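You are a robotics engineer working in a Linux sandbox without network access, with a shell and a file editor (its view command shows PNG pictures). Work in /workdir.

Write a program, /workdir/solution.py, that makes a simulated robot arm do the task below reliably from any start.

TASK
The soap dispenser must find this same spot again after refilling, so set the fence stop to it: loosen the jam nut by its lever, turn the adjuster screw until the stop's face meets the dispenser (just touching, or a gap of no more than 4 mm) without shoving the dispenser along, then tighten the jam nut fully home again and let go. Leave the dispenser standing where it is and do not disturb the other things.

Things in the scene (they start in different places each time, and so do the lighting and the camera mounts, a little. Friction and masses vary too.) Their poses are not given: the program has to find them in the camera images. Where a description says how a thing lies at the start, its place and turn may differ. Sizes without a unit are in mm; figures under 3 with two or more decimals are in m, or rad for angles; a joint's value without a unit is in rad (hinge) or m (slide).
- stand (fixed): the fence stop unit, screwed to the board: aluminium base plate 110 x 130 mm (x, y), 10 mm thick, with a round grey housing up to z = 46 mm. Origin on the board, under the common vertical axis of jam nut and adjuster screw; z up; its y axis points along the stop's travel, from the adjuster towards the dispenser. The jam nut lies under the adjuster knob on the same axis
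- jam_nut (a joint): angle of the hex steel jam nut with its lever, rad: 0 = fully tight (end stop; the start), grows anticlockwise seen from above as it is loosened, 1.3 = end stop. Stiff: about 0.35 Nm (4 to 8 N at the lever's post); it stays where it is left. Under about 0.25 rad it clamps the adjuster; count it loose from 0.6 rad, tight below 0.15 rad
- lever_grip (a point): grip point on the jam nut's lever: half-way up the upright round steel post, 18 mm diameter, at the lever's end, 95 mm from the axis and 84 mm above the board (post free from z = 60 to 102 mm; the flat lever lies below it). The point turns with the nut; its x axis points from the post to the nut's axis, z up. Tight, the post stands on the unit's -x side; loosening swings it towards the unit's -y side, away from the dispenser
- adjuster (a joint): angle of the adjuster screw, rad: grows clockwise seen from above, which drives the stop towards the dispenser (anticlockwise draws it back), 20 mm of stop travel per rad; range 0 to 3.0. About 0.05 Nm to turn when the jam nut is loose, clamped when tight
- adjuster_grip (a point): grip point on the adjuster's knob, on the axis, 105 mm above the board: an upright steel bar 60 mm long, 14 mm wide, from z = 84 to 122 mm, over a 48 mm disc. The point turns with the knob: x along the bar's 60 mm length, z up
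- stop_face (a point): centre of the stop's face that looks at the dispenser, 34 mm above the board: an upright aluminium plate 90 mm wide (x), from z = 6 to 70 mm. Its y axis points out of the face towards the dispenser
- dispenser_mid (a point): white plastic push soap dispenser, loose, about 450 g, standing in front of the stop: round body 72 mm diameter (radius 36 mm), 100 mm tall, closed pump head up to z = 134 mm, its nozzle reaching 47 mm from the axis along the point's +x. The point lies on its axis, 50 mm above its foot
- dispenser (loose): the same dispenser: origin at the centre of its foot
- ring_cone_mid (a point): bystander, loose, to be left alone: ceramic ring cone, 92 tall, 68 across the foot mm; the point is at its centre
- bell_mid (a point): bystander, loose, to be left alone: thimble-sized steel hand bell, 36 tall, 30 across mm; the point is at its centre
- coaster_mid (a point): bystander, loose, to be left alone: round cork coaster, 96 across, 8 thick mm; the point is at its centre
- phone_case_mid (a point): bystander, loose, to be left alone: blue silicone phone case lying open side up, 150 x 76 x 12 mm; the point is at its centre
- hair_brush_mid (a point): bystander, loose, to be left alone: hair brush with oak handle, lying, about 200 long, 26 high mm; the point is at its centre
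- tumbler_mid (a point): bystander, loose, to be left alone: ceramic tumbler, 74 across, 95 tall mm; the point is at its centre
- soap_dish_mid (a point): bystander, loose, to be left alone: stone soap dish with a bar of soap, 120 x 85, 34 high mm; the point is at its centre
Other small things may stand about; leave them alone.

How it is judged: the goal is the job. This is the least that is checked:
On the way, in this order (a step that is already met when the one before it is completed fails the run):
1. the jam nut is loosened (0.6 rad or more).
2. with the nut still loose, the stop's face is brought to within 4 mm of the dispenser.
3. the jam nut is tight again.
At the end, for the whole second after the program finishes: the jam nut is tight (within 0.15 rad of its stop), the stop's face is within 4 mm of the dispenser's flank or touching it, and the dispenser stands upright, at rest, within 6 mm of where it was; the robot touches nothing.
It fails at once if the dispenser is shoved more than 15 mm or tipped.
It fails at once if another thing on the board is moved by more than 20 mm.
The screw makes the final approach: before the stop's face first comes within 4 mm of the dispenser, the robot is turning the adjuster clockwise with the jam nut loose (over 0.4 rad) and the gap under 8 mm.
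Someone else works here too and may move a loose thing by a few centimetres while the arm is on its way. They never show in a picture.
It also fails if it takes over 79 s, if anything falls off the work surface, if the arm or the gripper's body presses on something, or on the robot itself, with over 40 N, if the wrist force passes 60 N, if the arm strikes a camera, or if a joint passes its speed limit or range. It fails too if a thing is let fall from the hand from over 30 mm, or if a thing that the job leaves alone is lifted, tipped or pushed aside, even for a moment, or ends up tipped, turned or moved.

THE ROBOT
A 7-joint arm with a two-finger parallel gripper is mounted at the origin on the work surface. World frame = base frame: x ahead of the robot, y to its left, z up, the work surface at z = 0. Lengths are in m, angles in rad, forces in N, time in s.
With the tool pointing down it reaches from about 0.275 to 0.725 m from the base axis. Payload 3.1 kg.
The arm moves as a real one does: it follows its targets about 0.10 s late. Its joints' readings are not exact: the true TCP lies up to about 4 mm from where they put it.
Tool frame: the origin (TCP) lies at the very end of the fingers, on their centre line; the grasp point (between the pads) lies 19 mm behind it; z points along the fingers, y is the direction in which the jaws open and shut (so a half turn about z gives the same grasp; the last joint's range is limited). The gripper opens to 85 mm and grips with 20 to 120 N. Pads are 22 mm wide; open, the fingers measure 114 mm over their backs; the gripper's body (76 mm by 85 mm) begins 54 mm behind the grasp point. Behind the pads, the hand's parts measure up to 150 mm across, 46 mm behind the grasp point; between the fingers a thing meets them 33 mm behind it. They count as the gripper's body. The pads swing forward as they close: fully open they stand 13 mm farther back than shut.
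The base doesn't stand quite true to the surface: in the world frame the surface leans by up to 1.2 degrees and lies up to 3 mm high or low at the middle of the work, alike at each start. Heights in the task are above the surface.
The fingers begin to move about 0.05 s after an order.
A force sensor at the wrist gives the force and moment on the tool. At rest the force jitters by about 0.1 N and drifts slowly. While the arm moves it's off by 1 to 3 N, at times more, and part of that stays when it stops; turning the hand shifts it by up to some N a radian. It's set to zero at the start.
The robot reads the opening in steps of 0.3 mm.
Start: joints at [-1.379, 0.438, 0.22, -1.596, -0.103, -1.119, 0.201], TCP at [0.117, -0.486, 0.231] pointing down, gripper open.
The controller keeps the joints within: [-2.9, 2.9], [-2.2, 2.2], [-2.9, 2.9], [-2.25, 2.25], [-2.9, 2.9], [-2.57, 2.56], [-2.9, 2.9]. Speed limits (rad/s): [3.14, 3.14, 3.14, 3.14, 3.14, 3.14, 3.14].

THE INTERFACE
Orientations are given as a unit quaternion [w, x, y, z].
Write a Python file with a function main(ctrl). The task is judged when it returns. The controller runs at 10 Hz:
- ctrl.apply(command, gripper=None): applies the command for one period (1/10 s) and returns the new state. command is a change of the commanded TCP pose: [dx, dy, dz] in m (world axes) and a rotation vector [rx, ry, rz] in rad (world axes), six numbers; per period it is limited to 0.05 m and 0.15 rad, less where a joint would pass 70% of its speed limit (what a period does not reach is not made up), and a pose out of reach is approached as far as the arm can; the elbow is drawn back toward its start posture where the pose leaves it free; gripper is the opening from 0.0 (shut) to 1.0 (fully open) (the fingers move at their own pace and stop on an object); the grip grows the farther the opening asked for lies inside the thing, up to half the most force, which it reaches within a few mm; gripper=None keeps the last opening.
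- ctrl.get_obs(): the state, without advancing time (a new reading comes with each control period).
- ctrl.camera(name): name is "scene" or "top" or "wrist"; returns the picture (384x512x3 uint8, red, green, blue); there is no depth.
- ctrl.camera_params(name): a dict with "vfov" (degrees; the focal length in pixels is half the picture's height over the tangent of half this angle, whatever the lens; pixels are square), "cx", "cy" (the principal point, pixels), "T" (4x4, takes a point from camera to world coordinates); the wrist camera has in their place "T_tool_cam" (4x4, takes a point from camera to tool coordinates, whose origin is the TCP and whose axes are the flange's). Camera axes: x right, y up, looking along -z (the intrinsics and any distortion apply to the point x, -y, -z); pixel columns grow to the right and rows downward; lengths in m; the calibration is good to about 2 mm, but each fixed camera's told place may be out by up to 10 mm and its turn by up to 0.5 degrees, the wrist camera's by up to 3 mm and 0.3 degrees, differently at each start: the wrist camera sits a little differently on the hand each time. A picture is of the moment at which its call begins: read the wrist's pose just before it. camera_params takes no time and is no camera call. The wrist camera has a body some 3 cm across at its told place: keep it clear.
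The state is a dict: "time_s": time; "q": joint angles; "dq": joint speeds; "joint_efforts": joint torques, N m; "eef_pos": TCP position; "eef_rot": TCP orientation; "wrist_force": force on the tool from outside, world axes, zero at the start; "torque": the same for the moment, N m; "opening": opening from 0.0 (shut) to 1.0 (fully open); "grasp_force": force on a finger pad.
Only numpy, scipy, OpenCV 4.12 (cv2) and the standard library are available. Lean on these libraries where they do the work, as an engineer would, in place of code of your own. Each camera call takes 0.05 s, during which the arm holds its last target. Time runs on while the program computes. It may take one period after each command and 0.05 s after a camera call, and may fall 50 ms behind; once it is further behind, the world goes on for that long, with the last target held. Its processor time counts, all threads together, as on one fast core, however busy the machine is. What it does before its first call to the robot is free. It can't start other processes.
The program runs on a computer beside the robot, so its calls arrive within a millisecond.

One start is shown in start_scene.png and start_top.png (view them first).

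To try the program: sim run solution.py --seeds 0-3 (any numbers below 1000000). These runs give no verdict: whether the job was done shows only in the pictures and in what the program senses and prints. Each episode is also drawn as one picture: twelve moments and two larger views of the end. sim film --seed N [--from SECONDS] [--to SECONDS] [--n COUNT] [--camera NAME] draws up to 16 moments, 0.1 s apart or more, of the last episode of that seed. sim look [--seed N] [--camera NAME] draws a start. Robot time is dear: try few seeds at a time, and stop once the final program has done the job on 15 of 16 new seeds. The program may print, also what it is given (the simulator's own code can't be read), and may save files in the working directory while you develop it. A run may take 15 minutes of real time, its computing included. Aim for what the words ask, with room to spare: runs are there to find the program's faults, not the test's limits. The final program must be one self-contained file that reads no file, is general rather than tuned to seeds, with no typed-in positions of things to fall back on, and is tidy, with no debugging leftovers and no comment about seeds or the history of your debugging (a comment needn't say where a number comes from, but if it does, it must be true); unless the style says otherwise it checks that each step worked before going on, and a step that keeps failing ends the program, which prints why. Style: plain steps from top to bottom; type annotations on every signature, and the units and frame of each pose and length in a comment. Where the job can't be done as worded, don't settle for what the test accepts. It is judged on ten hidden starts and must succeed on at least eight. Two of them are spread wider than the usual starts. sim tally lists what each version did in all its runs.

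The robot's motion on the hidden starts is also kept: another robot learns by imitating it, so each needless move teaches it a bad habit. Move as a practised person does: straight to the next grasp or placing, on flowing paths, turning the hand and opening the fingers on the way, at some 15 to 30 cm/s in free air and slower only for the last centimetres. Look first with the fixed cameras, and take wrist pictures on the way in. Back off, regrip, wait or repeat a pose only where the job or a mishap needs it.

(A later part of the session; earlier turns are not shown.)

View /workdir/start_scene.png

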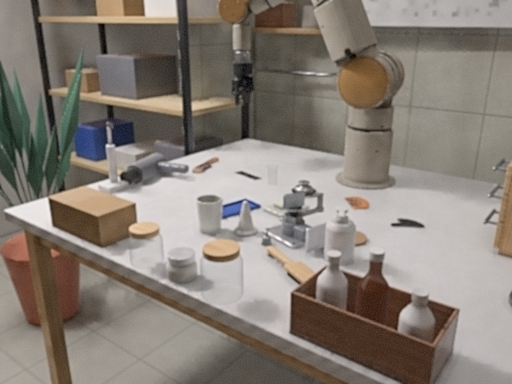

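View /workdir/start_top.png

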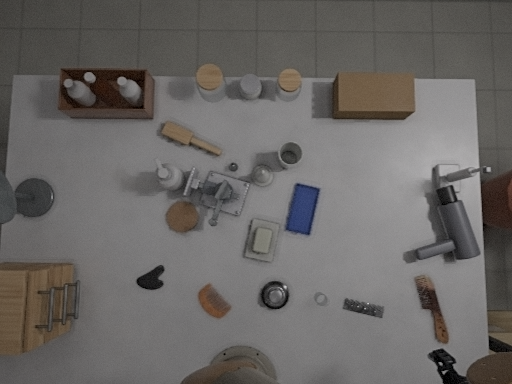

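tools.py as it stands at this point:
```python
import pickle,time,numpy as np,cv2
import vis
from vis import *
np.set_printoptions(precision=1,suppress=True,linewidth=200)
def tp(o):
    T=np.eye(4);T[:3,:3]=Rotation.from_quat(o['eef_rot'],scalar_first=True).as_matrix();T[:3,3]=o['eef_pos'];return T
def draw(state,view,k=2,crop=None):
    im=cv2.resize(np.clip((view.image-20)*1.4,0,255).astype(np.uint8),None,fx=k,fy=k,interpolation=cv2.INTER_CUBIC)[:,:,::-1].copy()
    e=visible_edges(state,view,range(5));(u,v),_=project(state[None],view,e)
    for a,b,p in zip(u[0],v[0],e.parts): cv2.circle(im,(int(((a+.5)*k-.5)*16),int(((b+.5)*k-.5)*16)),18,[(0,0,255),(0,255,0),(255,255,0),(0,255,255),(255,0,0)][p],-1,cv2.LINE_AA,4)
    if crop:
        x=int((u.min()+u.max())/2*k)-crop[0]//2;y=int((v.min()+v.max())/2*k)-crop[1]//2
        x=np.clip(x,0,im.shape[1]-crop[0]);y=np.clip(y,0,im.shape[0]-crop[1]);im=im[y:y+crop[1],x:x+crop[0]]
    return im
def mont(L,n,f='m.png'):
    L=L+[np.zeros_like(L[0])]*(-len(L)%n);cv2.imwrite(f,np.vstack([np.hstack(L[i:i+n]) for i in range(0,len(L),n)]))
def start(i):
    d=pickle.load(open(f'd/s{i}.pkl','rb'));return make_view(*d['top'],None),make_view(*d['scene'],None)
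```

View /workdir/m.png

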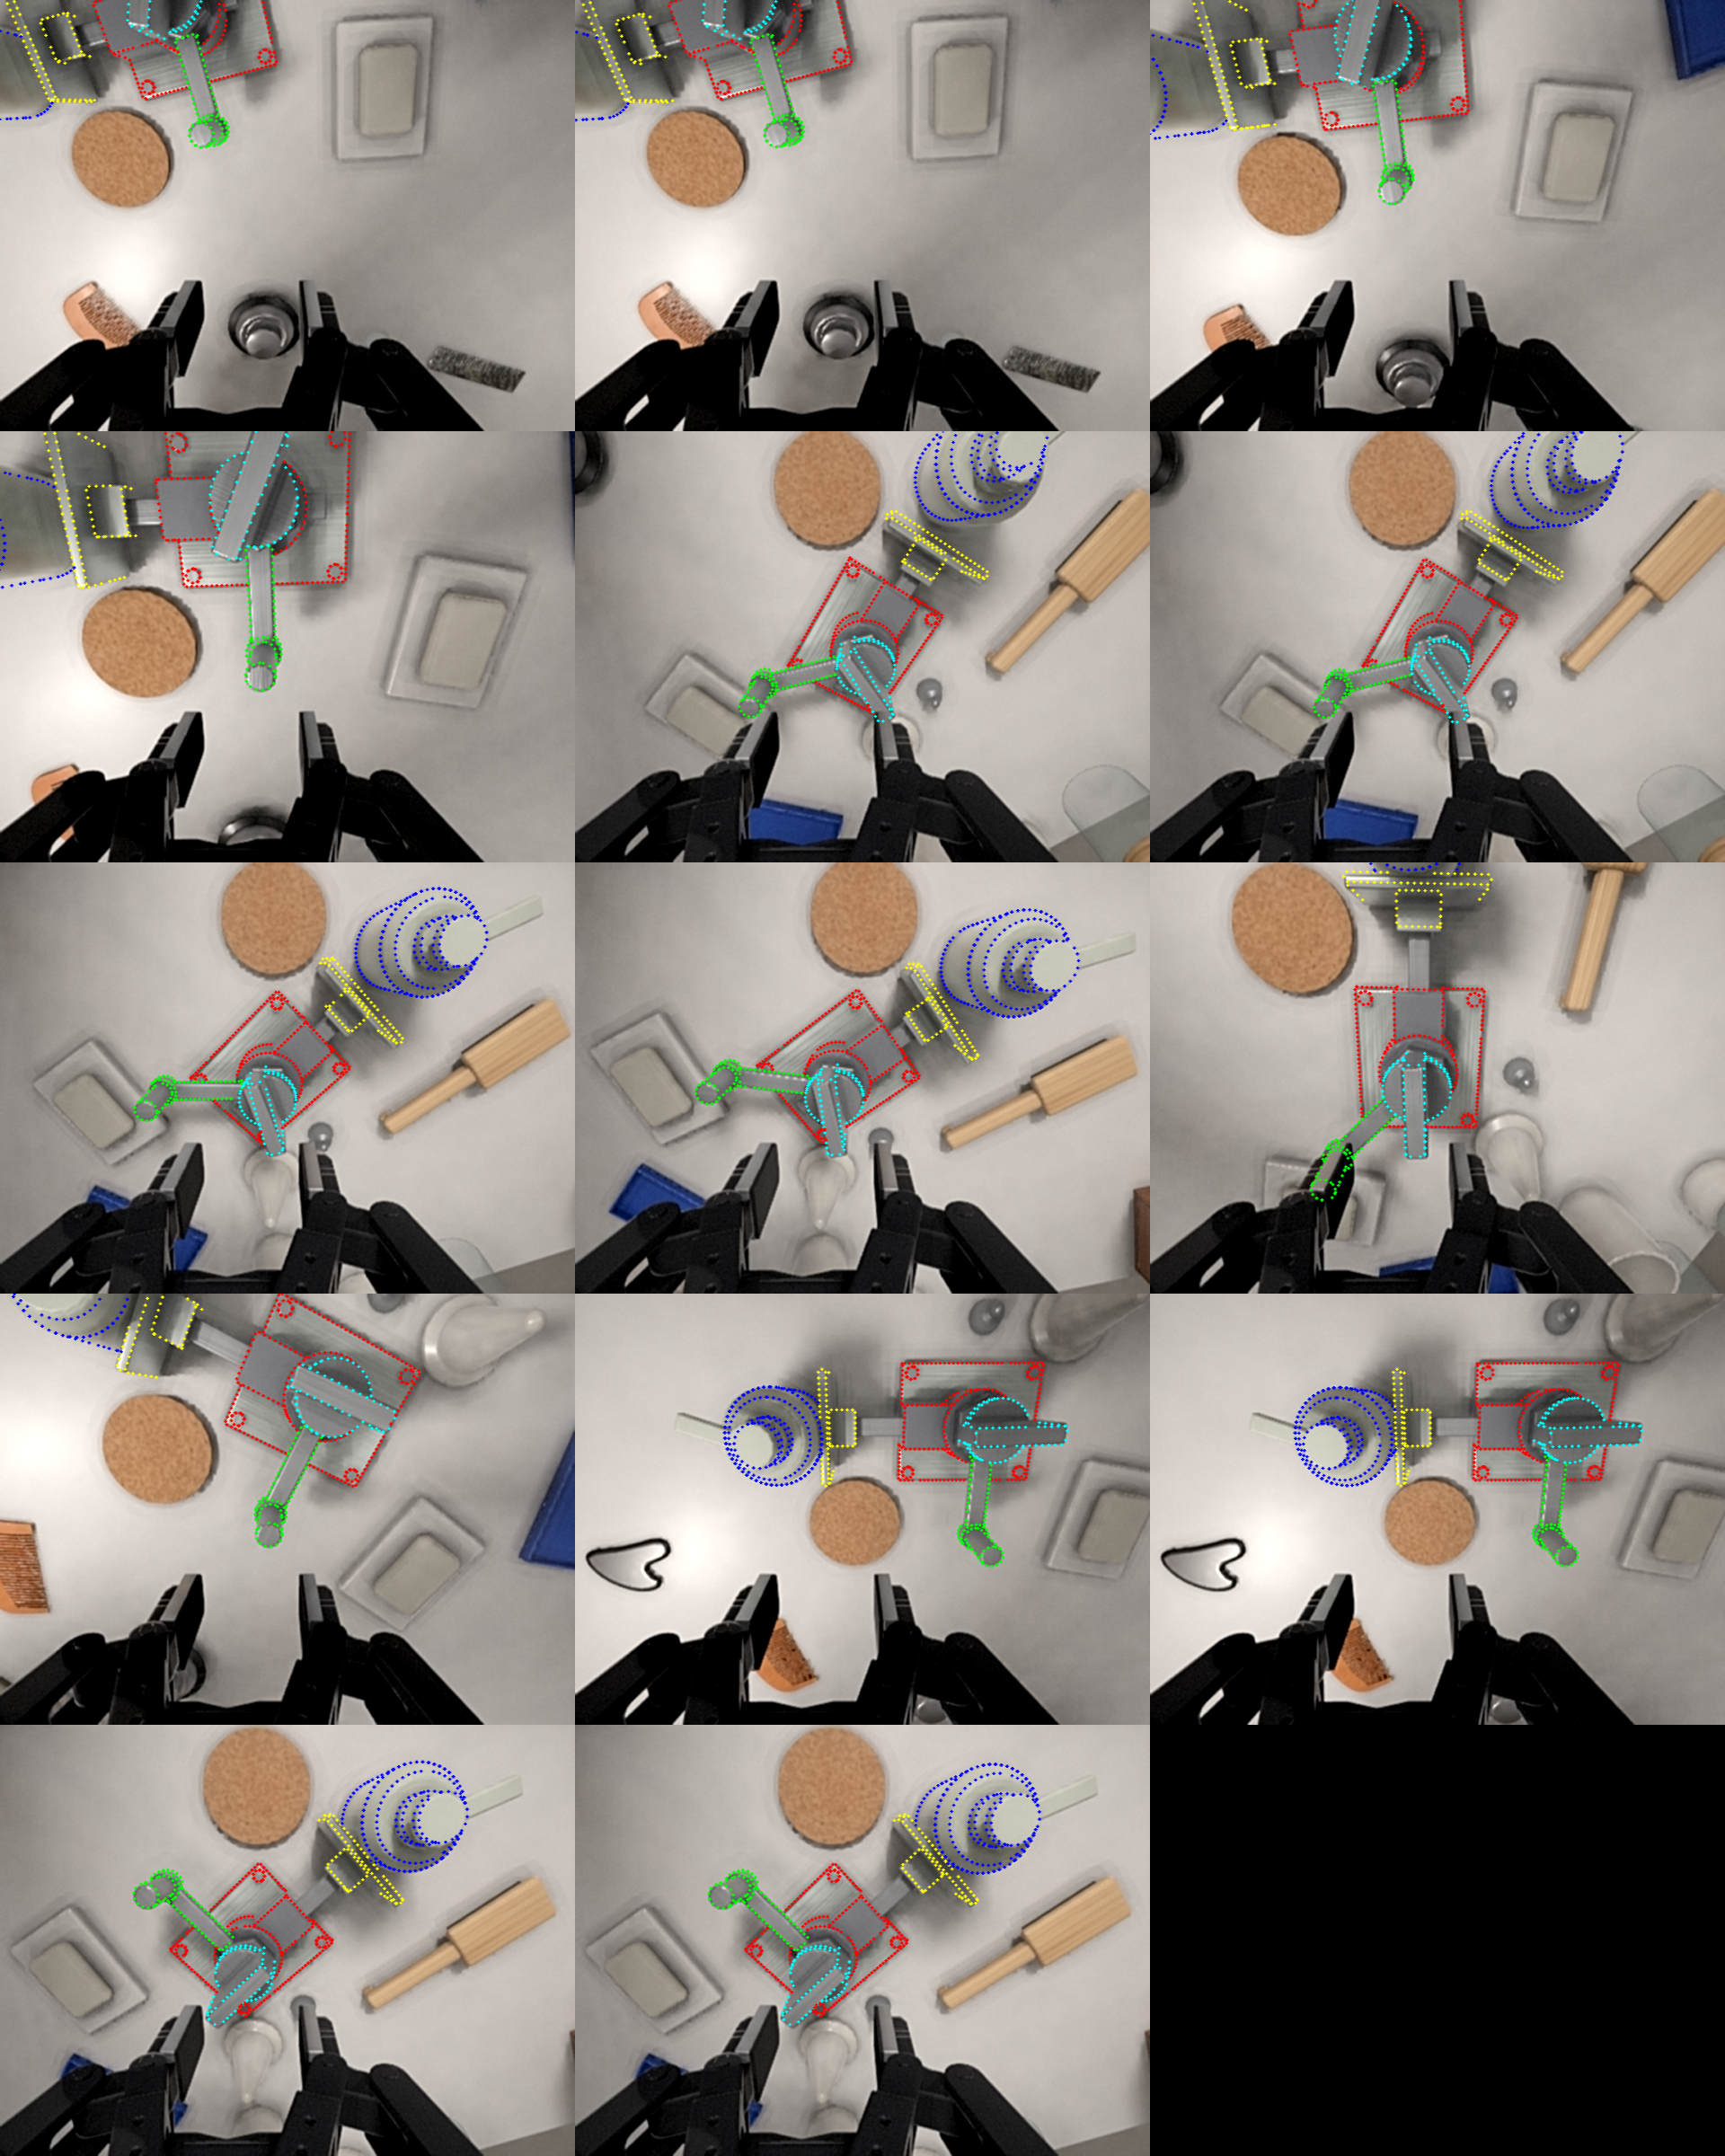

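```bash
cd /workdir; cat > t4.py <<'E'
from tools import *
L=[]
for run,i,x,y in (('b1',6,240,30),('b0',6,240,0),('b1',10,130,60),('b0',10,130,60)):
    log,pics,fits=pickle.load(open(f'd/{run}.pkl','rb'));n,o,im,p=pics[i];v=make_view(im,p,tp(o));st=dict(fits)[i].copy()
    if i==6: print(st[SCREW],dict(fits)[3][SCREW]);st[SCREW]=dict(fits)[3][SCREW]
    v.image=im.astype(np.float32);L.append(draw(st,v,5)[y*5:y*5+700,x*5:x*5+950])
mont(L,2)
log,pics,fits=pickle.load(open('d/b2.pkl','rb'));L=[]
for i in (0,1):
    n,o,im,p=pics[i];v=make_view(im,p,tp(o));st=dict(fits)[i];print(st[:10]*1e3,Scene(st).support(v,UNIT));L.append(draw(st,v,1.8))
mont(L,2,'m2.png')
E
python3 t4.py
```

View /workdir/m.png

View /workdir/m2.png

```text
0.5449934390827005 0.4603254692379332
0.4057279584093296 0.4524257747585059
[ 380.5  -73.1   -2.     4.4   -2.2 1242.1    0.1 1723.9    5.5  221.4] 0.20772070276277355
[ 369.8  -97.4   -1.5    2.1   -4.9 1242.4    0.5 2275.1    5.5  221.4] 0.07133507434232736
```

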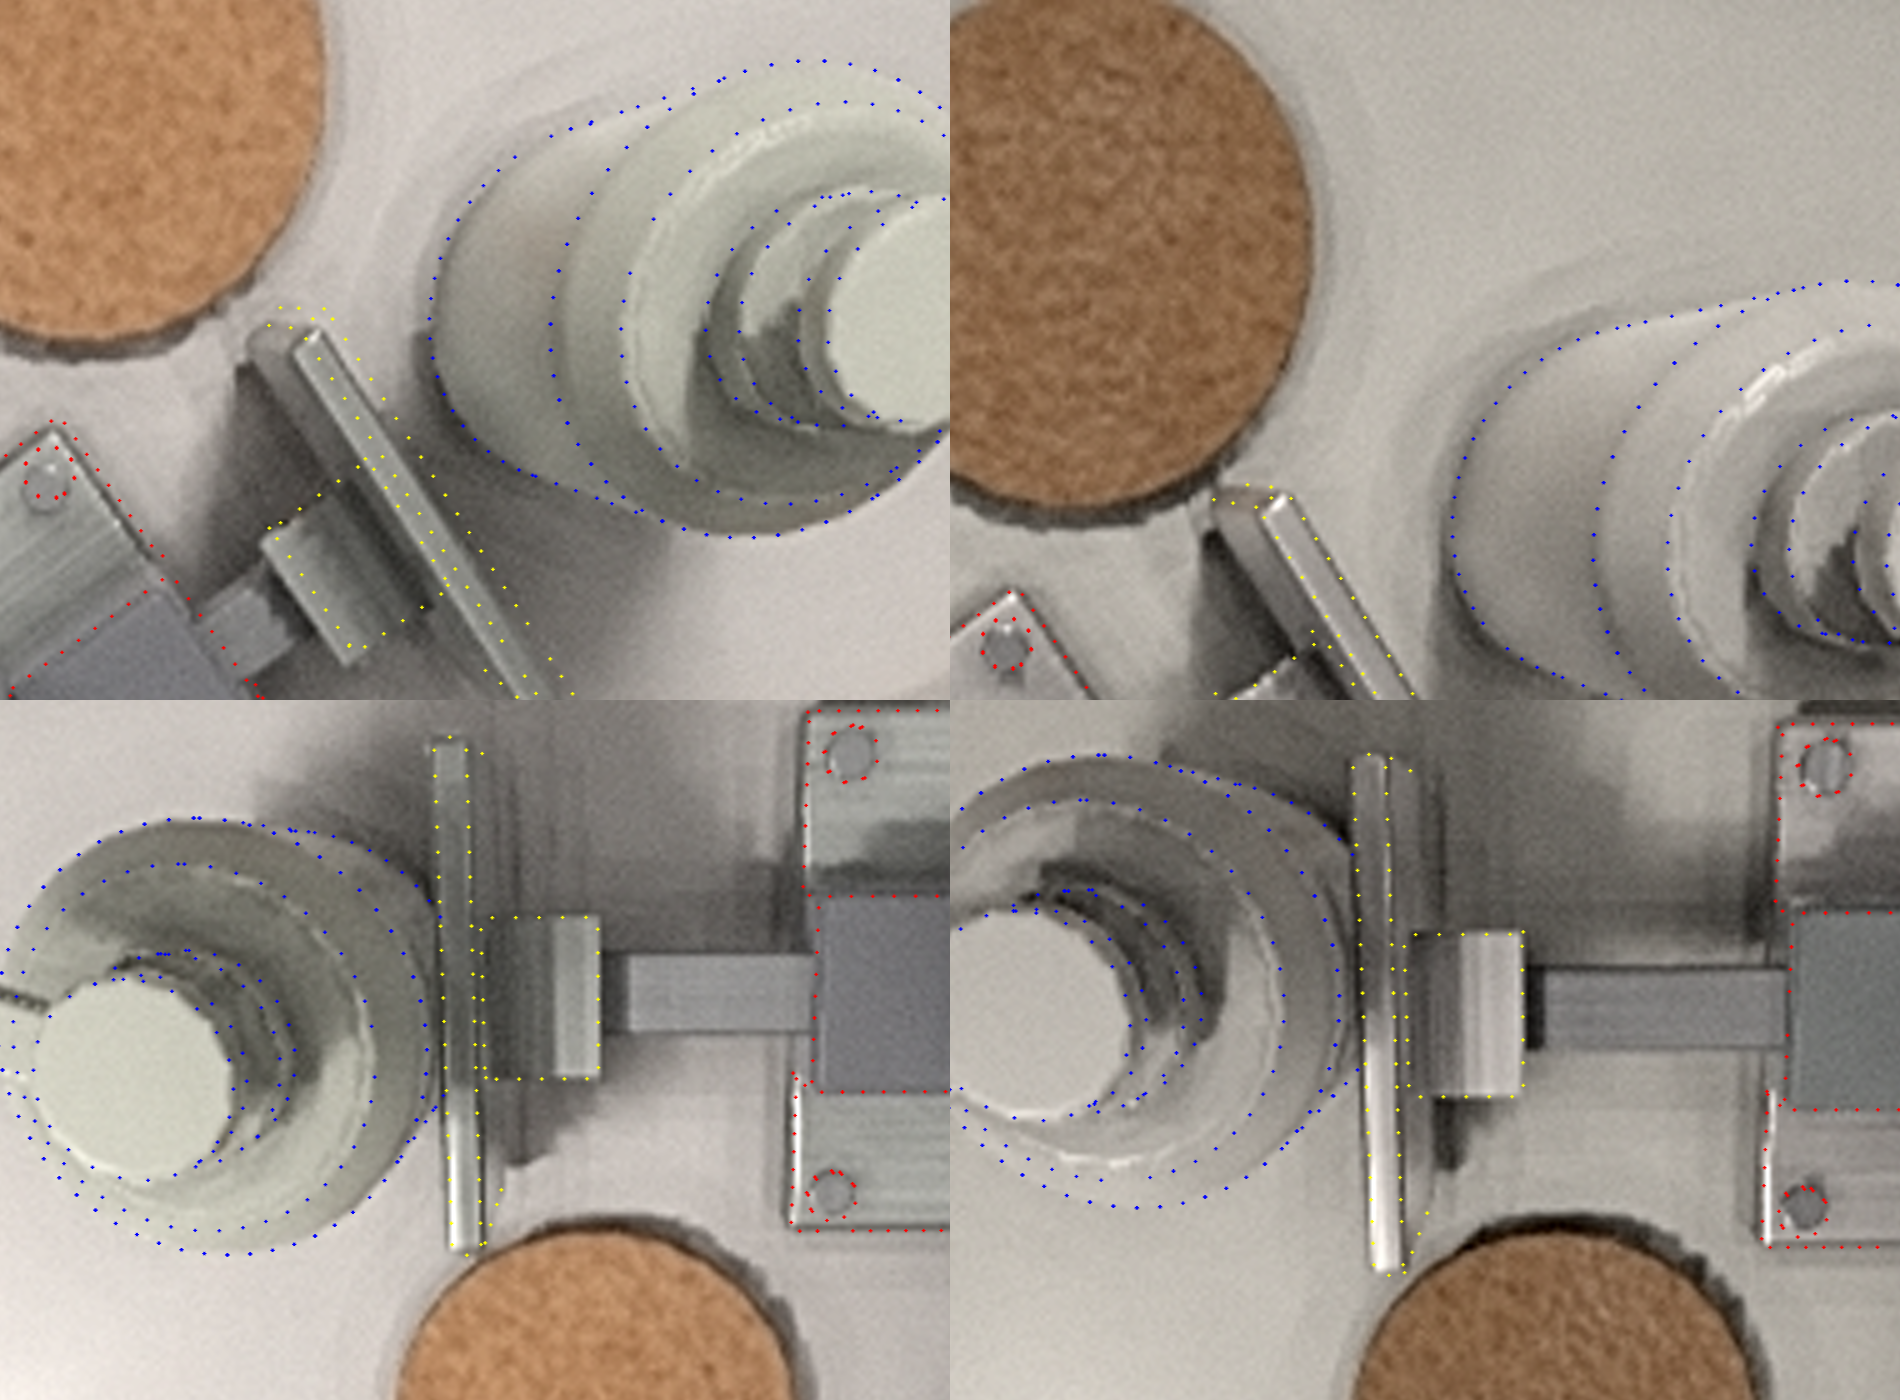

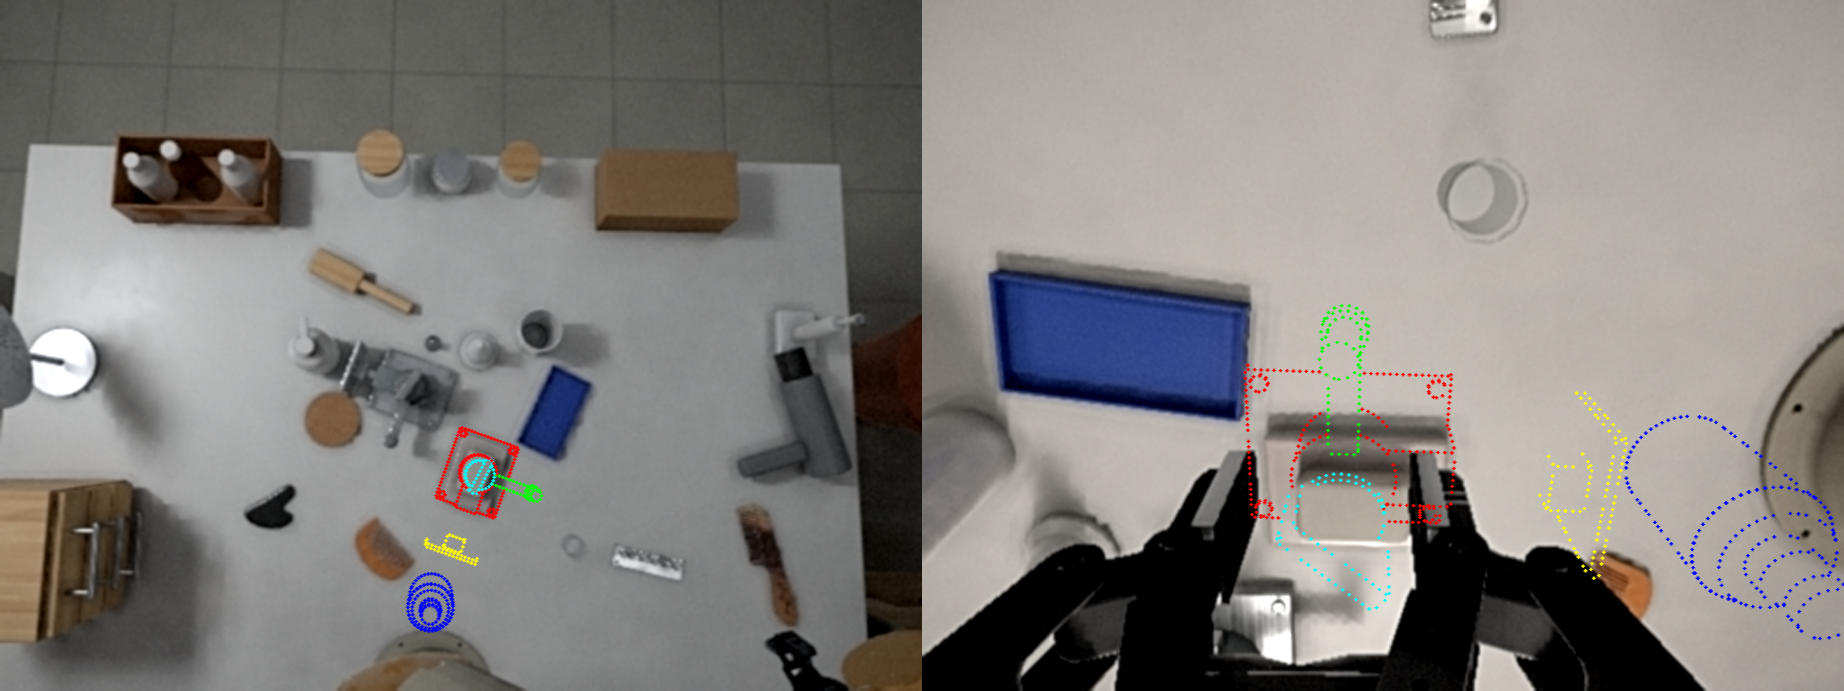

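```bash
cd /workdir; sim look --seed 100 --camera top; time (for s in $(seq 101 159); do sim look --seed $s --camera top >/dev/null; done); ls pics | head -5; ls pics | wc -l; python3 -c "
import cv2,glob;print(cv2.imread(sorted(glob.glob('pics/*top*'))[0]).shape)"; sed -n '/^def unit_candidates/,$p' vis.py | head -30
```

```text
picture: /workdir/pics/look_1.png
film_10_3.png
film_13_0.png
film_13_1.png
film_13_2.png
film_9_3.png
65
def unit_candidates(top: View, count: int) -> list[Array]:
    """The likeliest states of the unit: its outline is slid over the top picture at every turn."""
    def on_board(pixel: Array) -> Array:
        ray = top.pose[:3, :3] @ np.linalg.solve(top.intrinsics, (*pixel, 1))
        return (top.pose[:3, 3] + ray * (0.02 - top.pose[2, 3]) / ray[2])[:2]

    field = direction_field(top, 1.0)[::2, ::2].copy()  # half size
    middle, half = np.array(field.shape[1::-1]), 22  # the full picture's middle; template radius
    states = np.zeros((60, STATE_SIZE))
    states[:, [X, Y]] = on_board(middle)
    states[:, YAW] = np.linspace(-np.pi, np.pi, len(states), endpoint=False)
    states[:, SOAP_Y] = 1.0  # not found yet: kept where it hides nothing
    pixels, normals = project(states, top, visible_edges(states[0], top, (STAND, LEVER)))
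    found = []
    for state, (u, v), (nx, ny) in zip(states, pixels.swapaxes(0, 1), normals.swapaxes(0, 1)):
        bins = np.arange(-2 * half - 1, 2 * half + 2, 2)
        template = cv2.merge([np.histogram2d(v - middle[1], u - middle[0], bins, weights=w)[0]
                              for w in (nx * nx - ny * ny, 2 * nx * ny)]).astype(np.float32)
        _, score, _, corner = cv2.minMaxLoc(cv2.matchTemplate(field, template, cv2.TM_CCORR))
        state[[X, Y]] = on_board(2 * np.add(corner, half))
        found.append((score, state))
    return [state for _, state in sorted(found, key=lambda item: -item[0])[:count]]


def find_things(top: View) -> Scene:
    """Locate the unit, its screw and the dispenser in the top camera's picture."""
    nearby = {X: steps(0.006, 0.003), Y: steps(0.006, 0.003), YAW: steps(0.05, 0.05)}
    state, _ = max((search(guess, top, (STAND, LEVER), nearby)
                    for guess in unit_candidates(top, 8)), key=lambda item: item[1])
    scene = Scene(state)

real	1m58.302s
user	0m1.358s
sys	0m0.316s
Traceback (most recent call last):
  File "<string>", line 2, in <module>
    import cv2,glob;print(cv2.imread(sorted(glob.glob('pics/*top*'))[0]).shape)
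                                     ~~~~~~~~~~~~~~~~~~~~~~~~~~~~~~~^^^
IndexError: list index out of range
```

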